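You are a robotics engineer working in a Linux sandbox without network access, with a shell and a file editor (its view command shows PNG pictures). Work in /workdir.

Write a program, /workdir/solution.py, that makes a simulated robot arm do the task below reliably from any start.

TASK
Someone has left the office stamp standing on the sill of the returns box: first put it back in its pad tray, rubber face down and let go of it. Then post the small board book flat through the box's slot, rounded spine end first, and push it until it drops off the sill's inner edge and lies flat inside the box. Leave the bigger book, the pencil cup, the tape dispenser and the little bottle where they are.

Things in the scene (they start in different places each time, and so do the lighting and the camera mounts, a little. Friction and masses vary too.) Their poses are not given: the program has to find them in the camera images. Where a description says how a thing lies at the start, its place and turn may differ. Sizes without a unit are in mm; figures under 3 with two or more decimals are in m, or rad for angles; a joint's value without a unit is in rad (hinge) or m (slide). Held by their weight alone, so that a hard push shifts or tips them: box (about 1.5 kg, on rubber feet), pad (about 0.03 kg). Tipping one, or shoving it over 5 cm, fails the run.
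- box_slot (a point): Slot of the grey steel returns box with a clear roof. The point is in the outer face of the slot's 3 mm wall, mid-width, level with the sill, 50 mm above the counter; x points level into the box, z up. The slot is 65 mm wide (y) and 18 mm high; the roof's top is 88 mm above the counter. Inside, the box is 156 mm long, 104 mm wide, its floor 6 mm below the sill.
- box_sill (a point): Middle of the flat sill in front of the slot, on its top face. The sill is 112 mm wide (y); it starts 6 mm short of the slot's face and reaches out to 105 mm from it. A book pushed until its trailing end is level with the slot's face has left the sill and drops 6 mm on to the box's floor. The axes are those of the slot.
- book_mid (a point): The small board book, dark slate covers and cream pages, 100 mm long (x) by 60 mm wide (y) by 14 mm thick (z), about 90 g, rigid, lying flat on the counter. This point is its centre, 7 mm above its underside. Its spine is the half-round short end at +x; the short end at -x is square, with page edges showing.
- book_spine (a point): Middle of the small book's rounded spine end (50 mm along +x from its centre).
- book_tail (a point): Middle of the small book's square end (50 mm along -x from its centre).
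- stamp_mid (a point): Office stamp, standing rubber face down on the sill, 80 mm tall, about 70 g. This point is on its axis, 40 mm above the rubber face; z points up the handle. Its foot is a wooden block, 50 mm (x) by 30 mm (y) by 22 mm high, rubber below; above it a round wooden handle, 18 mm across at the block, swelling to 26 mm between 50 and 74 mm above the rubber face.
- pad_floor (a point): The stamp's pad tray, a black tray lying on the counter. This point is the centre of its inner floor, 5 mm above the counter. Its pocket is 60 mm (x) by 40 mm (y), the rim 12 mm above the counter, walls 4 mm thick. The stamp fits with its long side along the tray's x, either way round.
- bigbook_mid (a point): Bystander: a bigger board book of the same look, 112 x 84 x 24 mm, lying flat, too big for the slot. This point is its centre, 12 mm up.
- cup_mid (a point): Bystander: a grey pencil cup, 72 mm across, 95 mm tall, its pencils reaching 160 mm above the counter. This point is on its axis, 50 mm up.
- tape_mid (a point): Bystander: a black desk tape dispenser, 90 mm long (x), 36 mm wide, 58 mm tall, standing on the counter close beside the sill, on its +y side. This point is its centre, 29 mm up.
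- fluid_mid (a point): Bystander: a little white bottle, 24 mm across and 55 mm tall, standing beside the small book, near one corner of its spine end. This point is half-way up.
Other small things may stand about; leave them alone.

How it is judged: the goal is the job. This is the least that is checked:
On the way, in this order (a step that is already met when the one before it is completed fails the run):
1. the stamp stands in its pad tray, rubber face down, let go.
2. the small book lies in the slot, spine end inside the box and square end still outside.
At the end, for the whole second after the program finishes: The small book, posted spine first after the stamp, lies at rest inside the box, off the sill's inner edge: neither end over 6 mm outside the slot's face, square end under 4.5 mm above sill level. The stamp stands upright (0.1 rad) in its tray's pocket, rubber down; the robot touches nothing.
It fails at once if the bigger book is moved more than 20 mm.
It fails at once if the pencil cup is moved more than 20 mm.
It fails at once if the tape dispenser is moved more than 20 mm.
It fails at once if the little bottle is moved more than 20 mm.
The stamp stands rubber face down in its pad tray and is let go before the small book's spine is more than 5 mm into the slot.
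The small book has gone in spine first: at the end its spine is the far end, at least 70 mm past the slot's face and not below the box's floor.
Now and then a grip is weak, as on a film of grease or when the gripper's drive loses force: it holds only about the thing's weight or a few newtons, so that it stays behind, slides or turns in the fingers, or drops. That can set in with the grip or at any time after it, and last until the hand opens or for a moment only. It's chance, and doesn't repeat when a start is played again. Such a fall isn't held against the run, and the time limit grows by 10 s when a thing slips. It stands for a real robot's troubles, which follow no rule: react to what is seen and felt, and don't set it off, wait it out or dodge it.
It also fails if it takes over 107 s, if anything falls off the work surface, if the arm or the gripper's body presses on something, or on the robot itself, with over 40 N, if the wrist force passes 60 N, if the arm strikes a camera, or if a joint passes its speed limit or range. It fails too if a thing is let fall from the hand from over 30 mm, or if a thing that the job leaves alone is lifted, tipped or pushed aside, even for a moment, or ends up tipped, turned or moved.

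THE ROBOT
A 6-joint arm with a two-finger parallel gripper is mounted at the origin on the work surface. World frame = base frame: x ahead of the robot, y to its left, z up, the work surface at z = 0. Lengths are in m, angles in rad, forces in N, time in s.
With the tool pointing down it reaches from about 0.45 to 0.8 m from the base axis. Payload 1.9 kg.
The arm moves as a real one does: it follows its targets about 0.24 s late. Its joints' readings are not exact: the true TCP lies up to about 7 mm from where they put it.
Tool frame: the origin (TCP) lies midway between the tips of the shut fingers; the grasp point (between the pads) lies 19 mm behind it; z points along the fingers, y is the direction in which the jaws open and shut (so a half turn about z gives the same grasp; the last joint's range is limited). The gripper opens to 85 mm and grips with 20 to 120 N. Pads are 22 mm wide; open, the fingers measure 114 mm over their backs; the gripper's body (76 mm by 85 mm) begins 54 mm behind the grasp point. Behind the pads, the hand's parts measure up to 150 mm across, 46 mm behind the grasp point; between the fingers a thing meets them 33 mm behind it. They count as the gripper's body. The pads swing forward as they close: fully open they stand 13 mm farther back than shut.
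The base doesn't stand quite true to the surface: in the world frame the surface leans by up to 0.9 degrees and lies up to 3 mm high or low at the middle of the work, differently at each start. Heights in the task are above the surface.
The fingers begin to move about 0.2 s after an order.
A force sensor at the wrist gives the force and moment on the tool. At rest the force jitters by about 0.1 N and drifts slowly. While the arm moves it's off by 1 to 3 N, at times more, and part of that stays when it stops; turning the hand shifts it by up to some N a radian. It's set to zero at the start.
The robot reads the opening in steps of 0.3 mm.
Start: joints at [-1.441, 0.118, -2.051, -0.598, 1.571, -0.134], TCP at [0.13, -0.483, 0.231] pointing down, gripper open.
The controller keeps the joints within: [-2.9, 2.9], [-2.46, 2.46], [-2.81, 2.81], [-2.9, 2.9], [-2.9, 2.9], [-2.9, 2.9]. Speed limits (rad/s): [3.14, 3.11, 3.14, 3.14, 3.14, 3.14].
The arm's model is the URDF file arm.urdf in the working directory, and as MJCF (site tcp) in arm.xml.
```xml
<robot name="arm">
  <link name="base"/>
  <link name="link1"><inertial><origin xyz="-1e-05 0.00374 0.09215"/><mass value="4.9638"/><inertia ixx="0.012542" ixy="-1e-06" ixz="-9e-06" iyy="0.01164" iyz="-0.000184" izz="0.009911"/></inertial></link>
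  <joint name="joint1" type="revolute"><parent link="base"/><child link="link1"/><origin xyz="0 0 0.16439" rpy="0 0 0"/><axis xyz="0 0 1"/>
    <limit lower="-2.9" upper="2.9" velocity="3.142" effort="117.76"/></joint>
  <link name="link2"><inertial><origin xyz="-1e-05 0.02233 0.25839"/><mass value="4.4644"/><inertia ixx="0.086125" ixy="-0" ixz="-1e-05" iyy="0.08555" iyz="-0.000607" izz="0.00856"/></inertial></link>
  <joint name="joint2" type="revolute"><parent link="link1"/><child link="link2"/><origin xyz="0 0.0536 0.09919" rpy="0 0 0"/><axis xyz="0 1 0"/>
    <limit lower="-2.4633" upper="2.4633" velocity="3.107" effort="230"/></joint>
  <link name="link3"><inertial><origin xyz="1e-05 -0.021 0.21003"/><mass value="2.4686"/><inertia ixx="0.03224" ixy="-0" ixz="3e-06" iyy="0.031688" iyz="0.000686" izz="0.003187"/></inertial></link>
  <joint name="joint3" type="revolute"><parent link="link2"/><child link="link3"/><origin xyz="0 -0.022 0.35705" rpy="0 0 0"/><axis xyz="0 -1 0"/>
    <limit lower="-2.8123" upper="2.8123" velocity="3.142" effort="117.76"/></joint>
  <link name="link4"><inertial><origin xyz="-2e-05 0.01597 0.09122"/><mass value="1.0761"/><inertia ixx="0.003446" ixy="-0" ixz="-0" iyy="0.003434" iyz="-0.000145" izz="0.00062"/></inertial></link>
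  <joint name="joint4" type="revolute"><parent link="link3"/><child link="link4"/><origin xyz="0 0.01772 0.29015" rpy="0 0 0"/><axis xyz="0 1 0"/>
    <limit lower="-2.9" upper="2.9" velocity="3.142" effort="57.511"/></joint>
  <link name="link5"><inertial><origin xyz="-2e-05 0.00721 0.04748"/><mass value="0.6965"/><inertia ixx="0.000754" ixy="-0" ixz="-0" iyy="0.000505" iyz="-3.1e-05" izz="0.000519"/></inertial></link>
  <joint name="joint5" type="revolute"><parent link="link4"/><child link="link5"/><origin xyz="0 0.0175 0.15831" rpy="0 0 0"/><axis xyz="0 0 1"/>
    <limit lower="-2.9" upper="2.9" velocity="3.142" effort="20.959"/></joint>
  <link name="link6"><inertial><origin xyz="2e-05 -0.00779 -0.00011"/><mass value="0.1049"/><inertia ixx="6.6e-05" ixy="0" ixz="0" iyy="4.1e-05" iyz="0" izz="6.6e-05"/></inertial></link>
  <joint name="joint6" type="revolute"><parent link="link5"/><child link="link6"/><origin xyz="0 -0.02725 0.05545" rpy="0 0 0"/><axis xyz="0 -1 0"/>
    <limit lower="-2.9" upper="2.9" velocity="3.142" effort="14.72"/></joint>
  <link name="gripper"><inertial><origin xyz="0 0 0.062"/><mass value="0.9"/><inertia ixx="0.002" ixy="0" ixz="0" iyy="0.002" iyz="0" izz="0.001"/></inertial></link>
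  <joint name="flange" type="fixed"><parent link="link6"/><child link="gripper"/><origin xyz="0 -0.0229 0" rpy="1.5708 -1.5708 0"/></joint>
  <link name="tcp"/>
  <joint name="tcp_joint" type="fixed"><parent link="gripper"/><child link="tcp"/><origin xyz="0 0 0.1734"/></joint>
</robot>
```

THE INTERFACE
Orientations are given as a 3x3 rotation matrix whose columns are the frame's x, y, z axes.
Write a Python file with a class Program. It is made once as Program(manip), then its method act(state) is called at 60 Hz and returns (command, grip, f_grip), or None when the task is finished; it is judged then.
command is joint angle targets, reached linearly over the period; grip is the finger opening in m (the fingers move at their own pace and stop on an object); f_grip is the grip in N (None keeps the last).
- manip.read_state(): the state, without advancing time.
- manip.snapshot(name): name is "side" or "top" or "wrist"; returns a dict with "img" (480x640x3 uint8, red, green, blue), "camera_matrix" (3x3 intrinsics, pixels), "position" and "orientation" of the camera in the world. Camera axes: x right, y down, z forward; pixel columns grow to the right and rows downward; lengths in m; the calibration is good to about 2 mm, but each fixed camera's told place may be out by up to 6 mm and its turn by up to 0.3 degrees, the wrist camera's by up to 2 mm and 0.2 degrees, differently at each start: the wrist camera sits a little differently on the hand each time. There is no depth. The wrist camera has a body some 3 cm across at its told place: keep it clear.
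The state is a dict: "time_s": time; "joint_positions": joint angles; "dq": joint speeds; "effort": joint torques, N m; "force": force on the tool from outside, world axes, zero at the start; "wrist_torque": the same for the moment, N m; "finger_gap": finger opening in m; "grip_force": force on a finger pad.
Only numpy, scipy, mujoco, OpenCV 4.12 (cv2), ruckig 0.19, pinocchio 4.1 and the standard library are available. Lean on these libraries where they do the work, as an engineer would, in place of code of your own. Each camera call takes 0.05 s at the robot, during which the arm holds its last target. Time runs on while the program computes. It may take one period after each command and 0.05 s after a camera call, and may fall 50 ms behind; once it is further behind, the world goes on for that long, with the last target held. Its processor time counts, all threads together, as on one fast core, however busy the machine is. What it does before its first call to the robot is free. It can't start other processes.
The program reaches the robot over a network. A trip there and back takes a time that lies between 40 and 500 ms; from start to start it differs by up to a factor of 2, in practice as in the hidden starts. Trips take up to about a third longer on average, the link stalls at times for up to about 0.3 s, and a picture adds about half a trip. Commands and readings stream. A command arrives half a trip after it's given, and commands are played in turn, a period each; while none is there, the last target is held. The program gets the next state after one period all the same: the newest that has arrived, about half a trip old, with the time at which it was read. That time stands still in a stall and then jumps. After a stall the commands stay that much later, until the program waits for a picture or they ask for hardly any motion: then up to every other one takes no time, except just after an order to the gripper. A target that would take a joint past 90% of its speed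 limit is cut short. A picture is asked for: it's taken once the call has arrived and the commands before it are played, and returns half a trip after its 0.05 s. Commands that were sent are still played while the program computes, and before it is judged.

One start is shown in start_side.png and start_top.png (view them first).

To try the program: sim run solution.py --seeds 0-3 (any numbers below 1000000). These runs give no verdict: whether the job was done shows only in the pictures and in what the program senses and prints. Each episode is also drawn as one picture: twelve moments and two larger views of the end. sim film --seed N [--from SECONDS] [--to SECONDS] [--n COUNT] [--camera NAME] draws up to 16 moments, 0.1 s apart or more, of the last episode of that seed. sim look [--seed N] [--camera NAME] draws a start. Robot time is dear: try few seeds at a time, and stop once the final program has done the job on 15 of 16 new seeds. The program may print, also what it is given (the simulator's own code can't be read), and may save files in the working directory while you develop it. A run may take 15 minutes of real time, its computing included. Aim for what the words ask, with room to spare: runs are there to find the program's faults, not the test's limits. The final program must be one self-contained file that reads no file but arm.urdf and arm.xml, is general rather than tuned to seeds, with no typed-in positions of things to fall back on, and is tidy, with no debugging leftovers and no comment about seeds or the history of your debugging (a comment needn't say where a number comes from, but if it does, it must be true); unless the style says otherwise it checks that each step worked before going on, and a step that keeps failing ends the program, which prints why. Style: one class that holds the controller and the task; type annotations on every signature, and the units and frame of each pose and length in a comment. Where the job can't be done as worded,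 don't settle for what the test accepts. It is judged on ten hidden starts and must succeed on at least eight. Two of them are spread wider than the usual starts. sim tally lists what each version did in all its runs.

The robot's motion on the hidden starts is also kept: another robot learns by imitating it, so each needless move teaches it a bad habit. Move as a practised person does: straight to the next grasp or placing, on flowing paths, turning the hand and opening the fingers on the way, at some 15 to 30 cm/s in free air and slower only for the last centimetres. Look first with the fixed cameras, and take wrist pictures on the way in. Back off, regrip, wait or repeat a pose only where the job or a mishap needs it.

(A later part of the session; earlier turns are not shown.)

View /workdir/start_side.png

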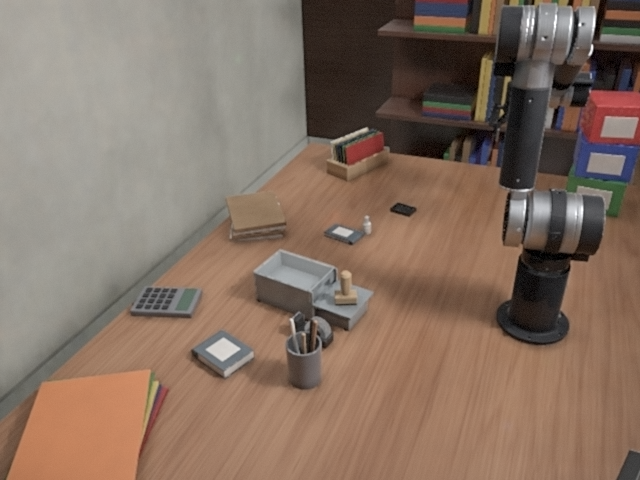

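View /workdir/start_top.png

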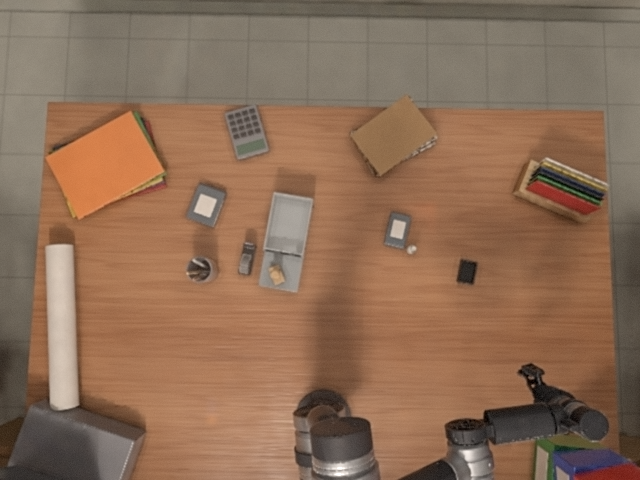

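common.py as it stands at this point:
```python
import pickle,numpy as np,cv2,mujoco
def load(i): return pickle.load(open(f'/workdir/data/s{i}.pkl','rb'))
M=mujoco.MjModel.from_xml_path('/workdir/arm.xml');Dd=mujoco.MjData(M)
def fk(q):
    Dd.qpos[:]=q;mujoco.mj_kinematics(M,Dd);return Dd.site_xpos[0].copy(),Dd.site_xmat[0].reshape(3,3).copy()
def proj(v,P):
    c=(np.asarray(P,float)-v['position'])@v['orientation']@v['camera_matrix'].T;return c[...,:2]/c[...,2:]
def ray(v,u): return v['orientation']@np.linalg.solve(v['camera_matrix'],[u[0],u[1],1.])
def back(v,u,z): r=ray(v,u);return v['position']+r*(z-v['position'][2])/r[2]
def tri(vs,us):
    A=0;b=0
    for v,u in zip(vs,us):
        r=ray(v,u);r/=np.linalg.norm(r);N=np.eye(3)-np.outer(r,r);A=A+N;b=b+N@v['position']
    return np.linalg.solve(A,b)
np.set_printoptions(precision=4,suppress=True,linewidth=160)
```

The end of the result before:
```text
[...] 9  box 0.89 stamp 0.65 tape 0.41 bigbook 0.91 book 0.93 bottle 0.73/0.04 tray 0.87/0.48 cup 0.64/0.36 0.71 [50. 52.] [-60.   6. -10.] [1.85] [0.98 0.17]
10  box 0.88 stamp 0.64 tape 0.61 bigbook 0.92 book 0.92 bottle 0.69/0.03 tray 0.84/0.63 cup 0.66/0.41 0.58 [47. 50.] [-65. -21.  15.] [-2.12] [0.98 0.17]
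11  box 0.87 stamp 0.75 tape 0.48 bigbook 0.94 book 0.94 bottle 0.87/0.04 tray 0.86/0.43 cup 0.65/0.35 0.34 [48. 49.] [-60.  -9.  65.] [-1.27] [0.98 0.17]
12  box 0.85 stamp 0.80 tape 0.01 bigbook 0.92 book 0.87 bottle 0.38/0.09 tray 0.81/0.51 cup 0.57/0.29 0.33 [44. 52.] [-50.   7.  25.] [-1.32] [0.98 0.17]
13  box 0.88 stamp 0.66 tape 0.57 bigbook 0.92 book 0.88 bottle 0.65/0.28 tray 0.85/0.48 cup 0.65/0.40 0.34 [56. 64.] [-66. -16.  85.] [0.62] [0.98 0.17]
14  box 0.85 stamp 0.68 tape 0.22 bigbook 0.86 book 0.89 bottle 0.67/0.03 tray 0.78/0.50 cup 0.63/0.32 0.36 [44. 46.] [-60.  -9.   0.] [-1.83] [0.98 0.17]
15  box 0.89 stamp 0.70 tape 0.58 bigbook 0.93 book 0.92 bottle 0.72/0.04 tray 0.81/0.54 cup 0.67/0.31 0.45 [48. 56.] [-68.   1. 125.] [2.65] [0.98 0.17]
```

```bash
cd /workdir; mkdir -p rec; cat > dev.py <<'E'
import numpy as np,pickle,traceback,time
from scipy.spatial.transform import Rotation as Ro
ns={};exec(compile(open('solution.py').read(),'solution.py','exec'),ns);Base=ns['Program']
def show(T): return ' '.join(f'{v:.1f}' for v in np.r_[T[:3,3]*1000,Ro.from_matrix(T[:3,:3]).as_euler('xyz',degrees=True)])
class Tap:
    def __init__(s,m): s.m=m;s.shots=[]
    def read_state(s): return s.m.read_state()
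    def snapshot(s,n): v=s.m.snapshot(n);s.shots.append(v);return v
class Dev(Base):
    def __init__(s,m):
        s.log=[];s.views=[];s.fits=[];s.ev=[];s.tap=Tap(m);super().__init__(s.tap)
    def _picture(s,c):
        v=super()._picture(c);v['k']=len(s.views);v['t']=s.state['time_s'];s.views.append(v);return v
    def _fit(s,view,name,guess,spread,behind=None,*a,**k):
        r=super()._fit(view,name,guess,spread,behind,*a,**k)
        s.fits.append(dict(k=view['k'],name=name,guess=guess,spread=spread,behind=behind,poses=dict(s.poses),pose=r[0],q=r[1]));return r
    def act(s,st):
        try: r=super().act(st)
        except Exception: traceback.print_exc();print(traceback.format_exc());r=None
        g=s.steps;names=[]
        while g is not None and hasattr(g,'gi_code'): names.append(g.gi_code.co_name);g=g.gi_yieldfrom
        s.log.append((st,s.target.copy(),s.opening,'/'.join(names[1:])))
        if r is None:
            n='%05d'%(int(abs(s.tap.shots[0]['position'][0])*1e7)%100000)
            for v,sh in zip(s.views,s.tap.shots): v.pop('colour');v['img']=sh['img']
            pickle.dump(dict(log=s.log,views=s.views,fits=s.fits,shots=[{k:x for k,x in v.items() if k!='img'} for v in s.tap.shots]),open(f'rec/{n}.pkl','wb'))
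            print('rec',n,'support',' '.join(f"{f['name']}:{f['q']:.2f}" for f in s.fits))
            try: print('stamp in tray',show(s._within('tray','stamp')),'| book in box',show(s._within('box','book')))
            except Exception: pass
        return r
Program=Dev
E
cat > rv.py <<'E'
import sys,pickle,numpy as np,cv2,solution as S
from dev import show
def blank():
    p=S.Program.__new__(S.Program);p.shapes=p._build_shapes();p.poses={};return p
def loadrec(n):
    r=pickle.load(open(f'rec/{n}.pkl','rb'))
    for v in r['views']: v['colour']=cv2.transform(v['img'].astype('f4'),np.float32([[0.299, 0.587, 0.114], [1, 0, -1]]))
    return r
def overlay(p,im,v,name,pose,behind,s):
    pts,px,n,c=p._outline(v,name,pose,behind)
    if not len(pts): return
    off,ok=p._edge_offsets(v,px,n,c,2.5)
    for u,m,e,o in zip(px,n,off,ok):
        a=(u+.5)*s-.5;b=a+m*e*6*s;a=tuple(a.round().astype(int).tolist())
        cv2.circle(im,a,1,(0,0,255) if o else (255,0,255),-1)
        if o: cv2.line(im,a,tuple(b.round().astype(int).tolist()),(0,255,0) if abs(e)<1 else (255,0,0))
if __name__=='__main__':
    r=loadrec(sys.argv[1]);p=blank();ks=[int(a) for a in sys.argv[2:]] or range(2,len(r['views']));s=1.5 if len(ks)<=6 else 1;ims=[]
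    for k in ks:
        v=r['views'][k];im=cv2.resize(v['img'],None,fx=s,fy=s,interpolation=cv2.INTER_CUBIC)
        for f in r['fits']:
            if f['k']==k:
                p.poses=f['poses'];print(k,round(v['t'],1),f['name'],round(f['q'],2),'|',show(f['pose']),'| guess',show(f['guess']));overlay(p,im,v,f['name'],f['pose'],f['behind'],s)
        ims.append(im)
    c=2 if s>1 else 3
    while len(ims)%c: ims.append(ims[0]*0)
    cv2.imwrite('out/z.png',np.vstack([np.hstack(ims[i:i+c]) for i in range(0,len(ims),c)])[...,::-1])
E
cat > tl.py <<'E'
import sys,pickle,numpy as np
from common import fk
r=pickle.load(open(f'rec/{sys.argv[1]}.pkl','rb'));a,b,n=(float(x) for x in sys.argv[2:5]) if len(sys.argv)>2 else (0,999,0)
np.set_printoptions(precision=1,suppress=True);last=None
for i,(st,x,g,nm) in enumerate(r['log']):
    if a<=st['time_s']<=b and (nm!=last or (n and i%n==0)):
        print(f"{st['time_s']:.2f}",x[:3]*1000,np.degrees(x[3:]),(fk(st['joint_positions'])[0]-x[:3])*1000,'F',st['force'],f"gap {st['finger_gap']*1000:.1f} {g*1000:.0f} {st['grip_force']:.1f}",nm)
    last=nm
E
sim run dev.py --seeds 0
```

```text
seed 0: ran (17.16 s, 0.28 s of it while the program computed)
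  peaks (forces smoothed over 0.04 s; joint_speed as a share of its limit): {'wrist_N': 7.45, 'joint_speed': 0.29}
  printed:
    Stopped: bump
    rec 36465 support pads:1.00 box:0.96 stamp:0.82 stamp:0.67 tray:0.91 stamp:0.55 book:0.79
    stamp in tray -0.3 -0.0 -0.1 -1.0 -0.8 -0.4 | book in box -152.9 367.8 -42.5 0.4 -0.1 -163.4
seed 0 drawn, picture: /workdir/pics/film_18_0.png
1 run
```

```bash
cd /workdir; python rv.py 36465; python tl.py 36465 0 99 12
```

View /workdir/out/z.png

```text
2 3.9 box 0.96 | 541.3 -4.1 55.8 0.6 -0.2 -19.3 | guess 539.6 -4.9 50.0 0.0 0.0 -20.0
2 3.9 stamp 0.82 | 487.2 16.1 55.5 -0.6 -0.3 116.9 | guess 484.7 15.8 55.6 -0.6 -0.2 120.0
3 8.2 stamp 0.67 | 610.4 -350.2 66.2 -0.2 -0.4 142.1 | guess 610.8 -349.4 65.8 -0.2 -0.5 143.6
3 8.2 tray 0.91 | 626.9 -358.2 8.7 0.2 -0.0 140.5 | guess 628.9 -357.9 10.8 0.0 0.0 140.0
4 9.9 stamp 0.55 | 627.2 -358.4 8.6 -0.8 -0.8 140.1 | guess 626.9 -358.2 9.4 0.2 -0.0 140.5
5 14.2 book 0.79 | 518.5 393.8 16.5 -0.1 0.2 177.3 | guess 519.9 394.0 12.8 0.0 0.0 176.0
0.00 [ 130.4 -482.4  230.8] [-74.9   0.1   0. ] [-0. -0. -0.] F [0. 0. 0.] gap 85.3 85 0.0 _pick_stamp/_travel/_follow
0.86 [ 133.3 -480.2  237.6] [-74.5   0.1   0. ] [-2.9 -2.2 -6.8] F [-0.  -0.1  0. ] gap 85.3 85 0.0 _pick_stamp/_travel/_follow
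1.06 [ 157.6 -462.2  249.9] [-71.    0.1   0. ] [-27.3 -19.7 -18.4] F [-0.1  0.3 -0.3] gap 85.0 85 0.0 _pick_stamp/_travel/_follow
1.26 [ 198.7 -431.4  257.4] [-65.5   0.1   0. ] [-59.8 -44.  -16.6] F [-1.3 -0.4 -0.1] gap 85.0 85 0.0 _pick_stamp/_travel/_follow
1.46 [ 240.6 -397.8  260.7] [-60.3   0.1   0. ] [-71.3 -58.8  -5.9] F [-0.5 -0.6 -0.6] gap 85.0 85 0.0 _pick_stamp/_travel/_follow
1.65 [ 280.7 -361.6  261.8] [-55.3   0.    0. ] [-73.  -66.2  -0.7] F [-0.1  0.9  1.6] gap 85.0 85 0.0 _pick_stamp/_travel/_follow
1.86 [ 318.1 -322.5  261.3] [-50.6   0.    0. ] [-67.9 -70.3   2.9] F [ 0.9 -1.4 -0.4] gap 85.0 85 0.0 _pick_stamp/_travel/_follow
2.05 [ 352.5 -280.4  259.6] [-46.1   0.    0. ] [-65.2 -78.    5.4] F [1.2 0.4 0.3] gap 85.0 54 0.0 _pick_stamp/_travel/_follow
2.26 [ 383.1 -235.6  256.5] [-41.5   0.    0. ] [-57.7 -81.3   7.4] F [0.1 0.7 1.2] gap 83.7 54 0.0 _pick_stamp/_travel/_follow
2.46 [ 410.  -188.6  252.1] [-37.   0.   0.] [-51.5 -84.9   8.9] F [-1.3  0.1 -0.8] gap 56.1 54 0.0 _pick_stamp/_travel/_follow
2.65 [ 432.9 -140.   245.6] [-32.2   0.    0. ] [-45.5 -90.4  14.1] F [-0.5 -0.2  0.5] gap 54.1 54 0.0 _pick_stamp/_travel/_follow
2.86 [452.4 -90.5 236.1] [-27.3   0.    0. ] [-37.4 -90.7  19.4] F [-1.  -1.1  0.4] gap 54.1 54 0.0 _pick_stamp/_travel/_follow
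3.05 [468.9 -41.5 221.3] [-22.1   0.    0. ] [-32.2 -93.   27.5] F [-1.7 -1.6  1.7] gap 54.1 54 0.0 _pick_stamp/_travel/_follow
3.26 [482.4   2.1 196.2] [-17.1   0.    0. ] [-25.7 -85.2  42. ] F [-0.3 -0.2  0.5] gap 54.1 54 0.0 _pick_stamp/_travel/_follow
3.46 [487.7  19.2 168. ] [-15.1   0.    0. ] [-14.4 -54.1  53.6] F [-1.2 -0.1  0.5] gap 54.1 54 0.0 _pick_stamp/_travel/_follow
3.66 [488.  20. 160.] [-15.   0.   0.] [ -3.  -17.5  35.2] F [-2.4 -0.3 -1. ] gap 54.1 54 0.0 _pick_stamp/_travel/_follow
3.70 [488.  20. 160.] [-15.  -0.   0.] [ -1.7 -12.7  29.3] F [-1.6 -0.6  0.3] gap 54.1 54 0.0 _pick_stamp/_glide/_follow
4.08 [487.9  19.8 156.2] [-15.2  -0.    0. ] [ 0.7 -0.3  7.2] F [-1.5 -0.6  0.2] gap 54.1 54 0.0 _pick_stamp/_glide/_follow
4.27 [487.6  18.2 131.9] [-16.3  -0.1   0.2] [ 0.9  1.5 29.1] F [-1.5 -0.7  0.3] gap 54.1 54 0.0 _pick_stamp/_glide/_follow
4.47 [487.2  16.7 107.1] [-17.5  -0.2   0.5] [ 1.5  3.  44.1] F [-1.7  0.4 -0.5] gap 54.1 54 0.0 _pick_stamp/_glide/_follow
4.67 [487.   16.2  99.4] [-17.8  -0.2   0.5] [ 0.9  4.  28.1] F [-1.5 -1.6 -0.7] gap 54.1 54 0.0 _pick_stamp/_glide/_follow
4.87 [486.9  15.8  93.9] [-18.1  -0.2   0.6] [-0.3  3.5 13.4] F [-1.4 -0.8 -0.2] gap 54.1 54 0.0 _pick_stamp/_glide/_follow
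4.97 [486.9  15.8  93.5] [-18.1  -0.2   0.6] [-0.1  2.8  8.8] F [-1.6 -0.8 -0.2] gap 54.1 0 0.0 _pick_stamp/_grasp
5.07 [486.9  15.8  93.5] [-18.1  -0.2   0.6] [0.2 1.8 5.8] F [-1.4 -0.9 -0.7] gap 54.1 0 0.0 _pick_stamp/_grasp
5.27 [486.9  15.8  93.5] [-18.1  -0.2   0.6] [-0.   0.4  1.2] F [-1.4 -1.  -0.1] gap 54.1 0 0.0 _pick_stamp/_grasp
5.47 [486.9  15.8  93.5] [-18.1  -0.2   0.6] [0.1 0.  0.4] F [-1.7 -0.4 -0. ] gap 28.2 0 0.0 _pick_stamp/_grasp
5.51 [486.9  15.8  93.5] [-18.1  -0.2   0.6] [ 0.2 -0.1  0.5] F [-2.  -2.   3.1] gap 24.9 0 34.3 _place_stamp/_travel/_follow
5.67 [486.9  15.8  98.6] [-18.1  -0.2   0.6] [ 0.3 -0.1 -4.6] F [-2.3 -1.1  2.9] gap 24.9 0 34.4 _place_stamp/_travel/_follow
5.87 [487.5  14.1 128.3] [-18.   -0.2   0.6] [ -0.3   1.6 -34.4] F [-2.8 -1.2  4.2] gap 24.9 0 34.4 _place_stamp/_travel/_follow
6.07 [494.9  -7.6 175. ] [-16.4  -0.2   0.5] [-11.5  23.8 -74.8] F [-2.   0.5 -1. ] gap 24.9 0 34.3 _place_stamp/_travel/_follow
6.28 [509.  -48.7 208.5] [-13.4  -0.2   0.5] [-22.   58.4 -73.8] F [-3.5 -0.2 -0.9] gap 24.9 0 34.3 _place_stamp/_travel/_follow
6.47 [525.7 -97.5 227.3] [-9.8 -0.2  0.4] [-28.   81.6 -50.4] F [-2.8 -0.2 -0.1] gap 24.9 0 34.3 _place_stamp/_travel/_follow
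6.67 [ 543.3 -148.9  234.8] [-6.  -0.1  0.3] [-31.1  92.2 -27.6] F [-1.1 -1.  -0.6] gap 24.9 0 34.4 _place_stamp/_travel/_follow
6.88 [ 561.  -200.7  232.7] [-2.2 -0.1  0.2] [-31.9  95.9  -5.2] F [-0.9 -1.1  1.6] gap 24.9 0 34.4 _place_stamp/_travel/_follow
7.08 [ 578.3 -251.3  220.8] [ 1.5 -0.1  0.2] [-31.8  95.9  12.9] F [-2.  -0.8  0.7] gap 24.9 0 34.4 _place_stamp/_travel/_follow
7.28 [ 594.3 -298.2  197.3] [ 4.9 -0.   0.1] [-30.   91.6  33.2] F [-2.4 -1.4 -1.3] gap 24.9 0 34.4 _place_stamp/_travel/_follow
7.47 [ 607.1 -335.6  158.9] [ 7.6 -0.   0. ] [-25.7  78.9  57.9] F [-2.7 -0.   0.1] gap 24.9 0 34.4 _place_stamp/_travel/_follow
7.67 [ 612.8 -352.2  115.6] [ 8.9 -0.   0. ] [-17.1  51.   73.8] F [-3.5 -1.3 -0.7] gap 24.9 0 34.4 _place_stamp/_travel/_follow
7.88 [ 613.4 -354.    95.2] [ 9. -0.  0.] [-6.6 19.4 54.4] F [-1.5 -0.3  0.4] gap 24.9 0 34.4 _place_stamp/_travel/_follow
8.03 [ 613.4 -354.    93.8] [ 9.  0. -0.] [-3.4  7.9 25.5] F [-2.  -1.3 -2.4] gap 24.9 0 34.4 _place_stamp/_glide/_follow
8.30 [ 613.6 -354.1   93.6] [ 9.  0. -0.] [-0.9  1.7  3. ] F [-1.7 -1.4 -0.8] gap 24.9 0 34.4 _place_stamp/_glide/_follow
8.49 [ 620.5 -355.7   84.1] [ 8.   0.1 -0. ] [-7.   2.2 11.1] F [-2.1 -1.1 -0.5] gap 24.9 0 34.4 _place_stamp/_glide/_follow
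8.70 [ 626.8 -357.2   65.6] [ 7.2  0.2 -0.1] [-11.5   2.1  26.7] F [-2.2 -1.7 -0. ] gap 24.9 0 34.4 _place_stamp/_glide/_follow
8.90 [ 627.4 -357.4   54.7] [ 7.1  0.2 -0.1] [-6.7 -1.7 25.1] F [-2.  -2.  -0.7] gap 24.9 0 34.4 _place_stamp/_glide/_follow
9.10 [ 627.5 -357.4   48.7] [ 7.1  0.2 -0.1] [-2.3 -1.  14. ] F [-2.5 -1.3 -0.9] gap 24.9 0 34.4 _place_stamp/_glide/_follow
9.24 [ 627.5 -357.4   47. ] [ 7.1  0.2 -0.1] [-0.9 -0.3  8.9] F [-2. -1. -1.] gap 24.9 0 34.4 _place_stamp/_release/_wait
9.30 [ 627.5 -357.4   47. ] [ 7.1  0.2 -0.1] [-0.5 -0.2  7.1] F [-2.1 -1.4 -0.9] gap 24.9 0 34.4 _place_stamp/_release/_wait
9.45 [ 627.5 -357.4   47. ] [ 7.1  0.2 -0.1] [-0.1 -0.1  2.8] F [-2.  -1.  -0.4] gap 24.9 54 34.4 _place_stamp/_release/_wait
9.65 [ 627.5 -357.4   47. ] [ 7.1  0.2 -0.1] [-0.  -0.   0.6] F [-1.9 -1.4 -0.5] gap 24.9 54 34.4 _pick_book/_travel/_follow
9.97 [ 627.5 -357.4   47.3] [ 7.1  0.2 -0.1] [ 0.1 -0.  -0. ] F [-2.3 -1.2  0.1] gap 54.1 54 0.0 _pick_book/_travel/_follow
10.17 [ 627.5 -357.4   61.1] [ 7.1  0.2 -0.1] [  0.  -0. -14.] F [-2.2 -1.2  0.1] gap 54.1 54 0.0 _pick_book/_travel/_follow
10.38 [ 625.7 -345.2   94.6] [ 9.9  0.  -0.1] [  1.7 -12.1 -46.7] F [-2.  -1.5 -0.6] gap 54.1 54 0.0 _pick_book/_travel/_follow
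10.57 [ 619.1 -300.9  107.5] [20.  -0.6 -0.1] [  8.1 -55.8 -38.7] F [-2.5 -2.  -0.5] gap 54.1 54 0.0 _pick_book/_travel/_follow
10.77 [ 612.4 -255.4  114.4] [30.5 -1.2 -0.1] [ 13.9 -82.7 -16.4] F [-3.4 -2.9  1.3] gap 54.1 54 0.0 _pick_book/_travel/_follow
10.97 [ 605.7 -209.6  119.1] [41.  -1.8 -0.1] [ 14.2 -86.8  -9.1] F [-1.5 -1.2 -0.4] gap 54.1 54 0.0 _pick_book/_travel/_follow
11.18 [ 598.9 -163.8  122.5] [51.5 -2.4 -0.1] [ 14.3 -85.6  -5.1] F [-4.2 -1.1 -0.7] gap 54.1 54 0.0 _pick_book/_travel/_follow
11.38 [ 592.1 -117.9  124.8] [62.  -3.  -0.1] [ 14.4 -85.7  -2.9] F [-2.1 -3.4 -0.1] gap 54.1 54 0.0 _pick_book/_travel/_follow
11.57 [585.4 -72.  126.3] [72.6 -3.7 -0.1] [ 14.5 -85.7  -1.3] F [-1.9 -2.6  0.2] gap 54.1 78 0.0 _pick_book/_travel/_follow
11.78 [578.6 -26.1 127.2] [83.1 -4.3 -0. ] [ 14.6 -85.7  -0. ] F [-2.1 -4.2  1. ] gap 54.1 78 0.0 _pick_book/_travel/_follow
11.97 [571.8  19.8 127.5] [93.7 -4.9 -0. ] [ 14.7 -85.6   1.1] F [-0.7 -4.1 -0.5] gap 64.7 78 0.0 _pick_book/_travel/_follow
12.17 [565.1  65.7 127.1] [104.2  -5.5  -0. ] [ 15.3 -87.5   2.5] F [-1.2 -3.7 -1.6] gap 78.0 78 0.0 _pick_book/_travel/_follow
12.38 [558.3 111.6 126.1] [114.7  -6.1  -0. ] [ 16.4 -85.6   4.8] F [-1.4 -2.9 -1.6] gap 78.0 78 0.0 _pick_book/_travel/_follow
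12.57 [551.5 157.5 124.4] [125.3  -6.8  -0. ] [ 15.3 -85.3   5. ] F [-0.4 -1.6 -0.3] gap 78.0 78 0.0 _pick_book/_travel/_follow
12.78 [544.8 203.4 121.9] [135.8  -7.4  -0. ] [ 14.4 -85.2   7.2] F [-0.5 -3.2 -1.1] gap 78.0 78 0.0 _pick_book/_travel/_follow
12.97 [538.  249.2 118.4] [146.3  -8.   -0. ] [ 14.8 -85.1  10. ] F [ 1.2 -4.5  1. ] gap 78.0 78 0.0 _pick_book/_travel/_follow
13.18 [531.2 295.  113.5] [156.8  -8.6  -0. ] [ 14.9 -84.9  12.2] F [ 0.5 -3.2  0.9] gap 78.0 78 0.0 _pick_book/_travel/_follow
13.38 [524.5 340.5 106.3] [167.3  -9.2  -0. ] [ 14.9 -84.3  15.8] F [ 0.6 -2.  -1. ] gap 78.0 78 0.0 _pick_book/_travel/_follow
13.57 [518.7 379.8  95.1] [176.3  -9.8  -0. ] [ 13.9 -77.2  21.9] F [ 0.8 -2.9 -1.1] gap 78.0 78 0.0 _pick_book/_travel/_follow
13.78 [516.4 395.3  82.3] [179.9 -10.   -0. ] [  9.6 -47.7  26.8] F [ 0.7 -3.3  1.4] gap 78.0 78 0.0 _pick_book/_travel/_follow
13.94 [516.4 395.9  80.2] [180. -10.  -0.] [  5.1 -18.5  19.6] F [-0.1 -2.2 -0.2] gap 78.0 78 0.0 _pick_book/_glide/_follow
14.21 [516.4 395.9  80.1] [180. -10.  -0.] [ 0.5 -2.2  3.4] F [ 1.5 -2.3 -0.3] gap 78.0 78 0.0 _pick_book/_glide/_follow
14.41 [516.9 395.   68.9] [178.8  -9.9  -0.1] [-0.3  0.  12.3] F [ 1.3 -2.6 -0.2] gap 78.0 78 0.0 _pick_book/_glide/_follow
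14.60 [517.6 394.   40.2] [177.5  -9.8  -0.1] [-0.9  1.4 38.8] F [ 0.9 -2.3 -0.1] gap 78.0 78 0.0 _pick_book/_glide/_follow
14.81 [517.6 393.9  19.7] [177.4  -9.8  -0.1] [ 0.3  2.2 43.3] F [ 1.5 -1.6  1. ] gap 78.0 78 0.0 _pick_book/_glide/_follow
15.01 [517.6 393.9  13.3] [177.4  -9.8  -0.1] [-1.   2.1 22.6] F [ 0.5 -3.4 -1.1] gap 78.0 78 0.0 _pick_book/_glide/_follow
15.21 [517.6 393.9   8.9] [177.4  -9.8  -0.1] [-1.1  1.5 11.1] F [ 0.9 -2.7 -0.3] gap 78.0 78 0.0 _pick_book/_glide/_follow
15.26 [517.6 393.9   8.9] [177.4  -9.8  -0.1] [-0.7  1.2  9.2] F [ 1.  -2.6 -0.6] gap 78.0 0 0.0 _pick_book/_grasp
15.41 [517.6 393.9   8.9] [177.4  -9.8  -0.1] [-0.   0.5  4.3] F [ 1.3 -3.   0.3] gap 78.0 0 0.0 _pick_book/_grasp
15.61 [517.6 393.9   8.9] [177.4  -9.8  -0.1] [0.  0.1 0.8] F [ 1.3 -2.7 -0.5] gap 74.4 0 0.0 _pick_book/_grasp
15.72 [517.6 393.9   8.9] [177.4  -9.8  -0.1] [0.4 0.2 0.9] F [ 2.  -3.   3.7] gap 58.8 0 37.8 _insert_book/_travel/_follow
15.74 [517.6 393.9   8.9] [177.4  -9.8  -0.1] [0.5 0.2 0.9] F [ 0.6 -3.9 18.8] gap 58.8 0 39.5
```

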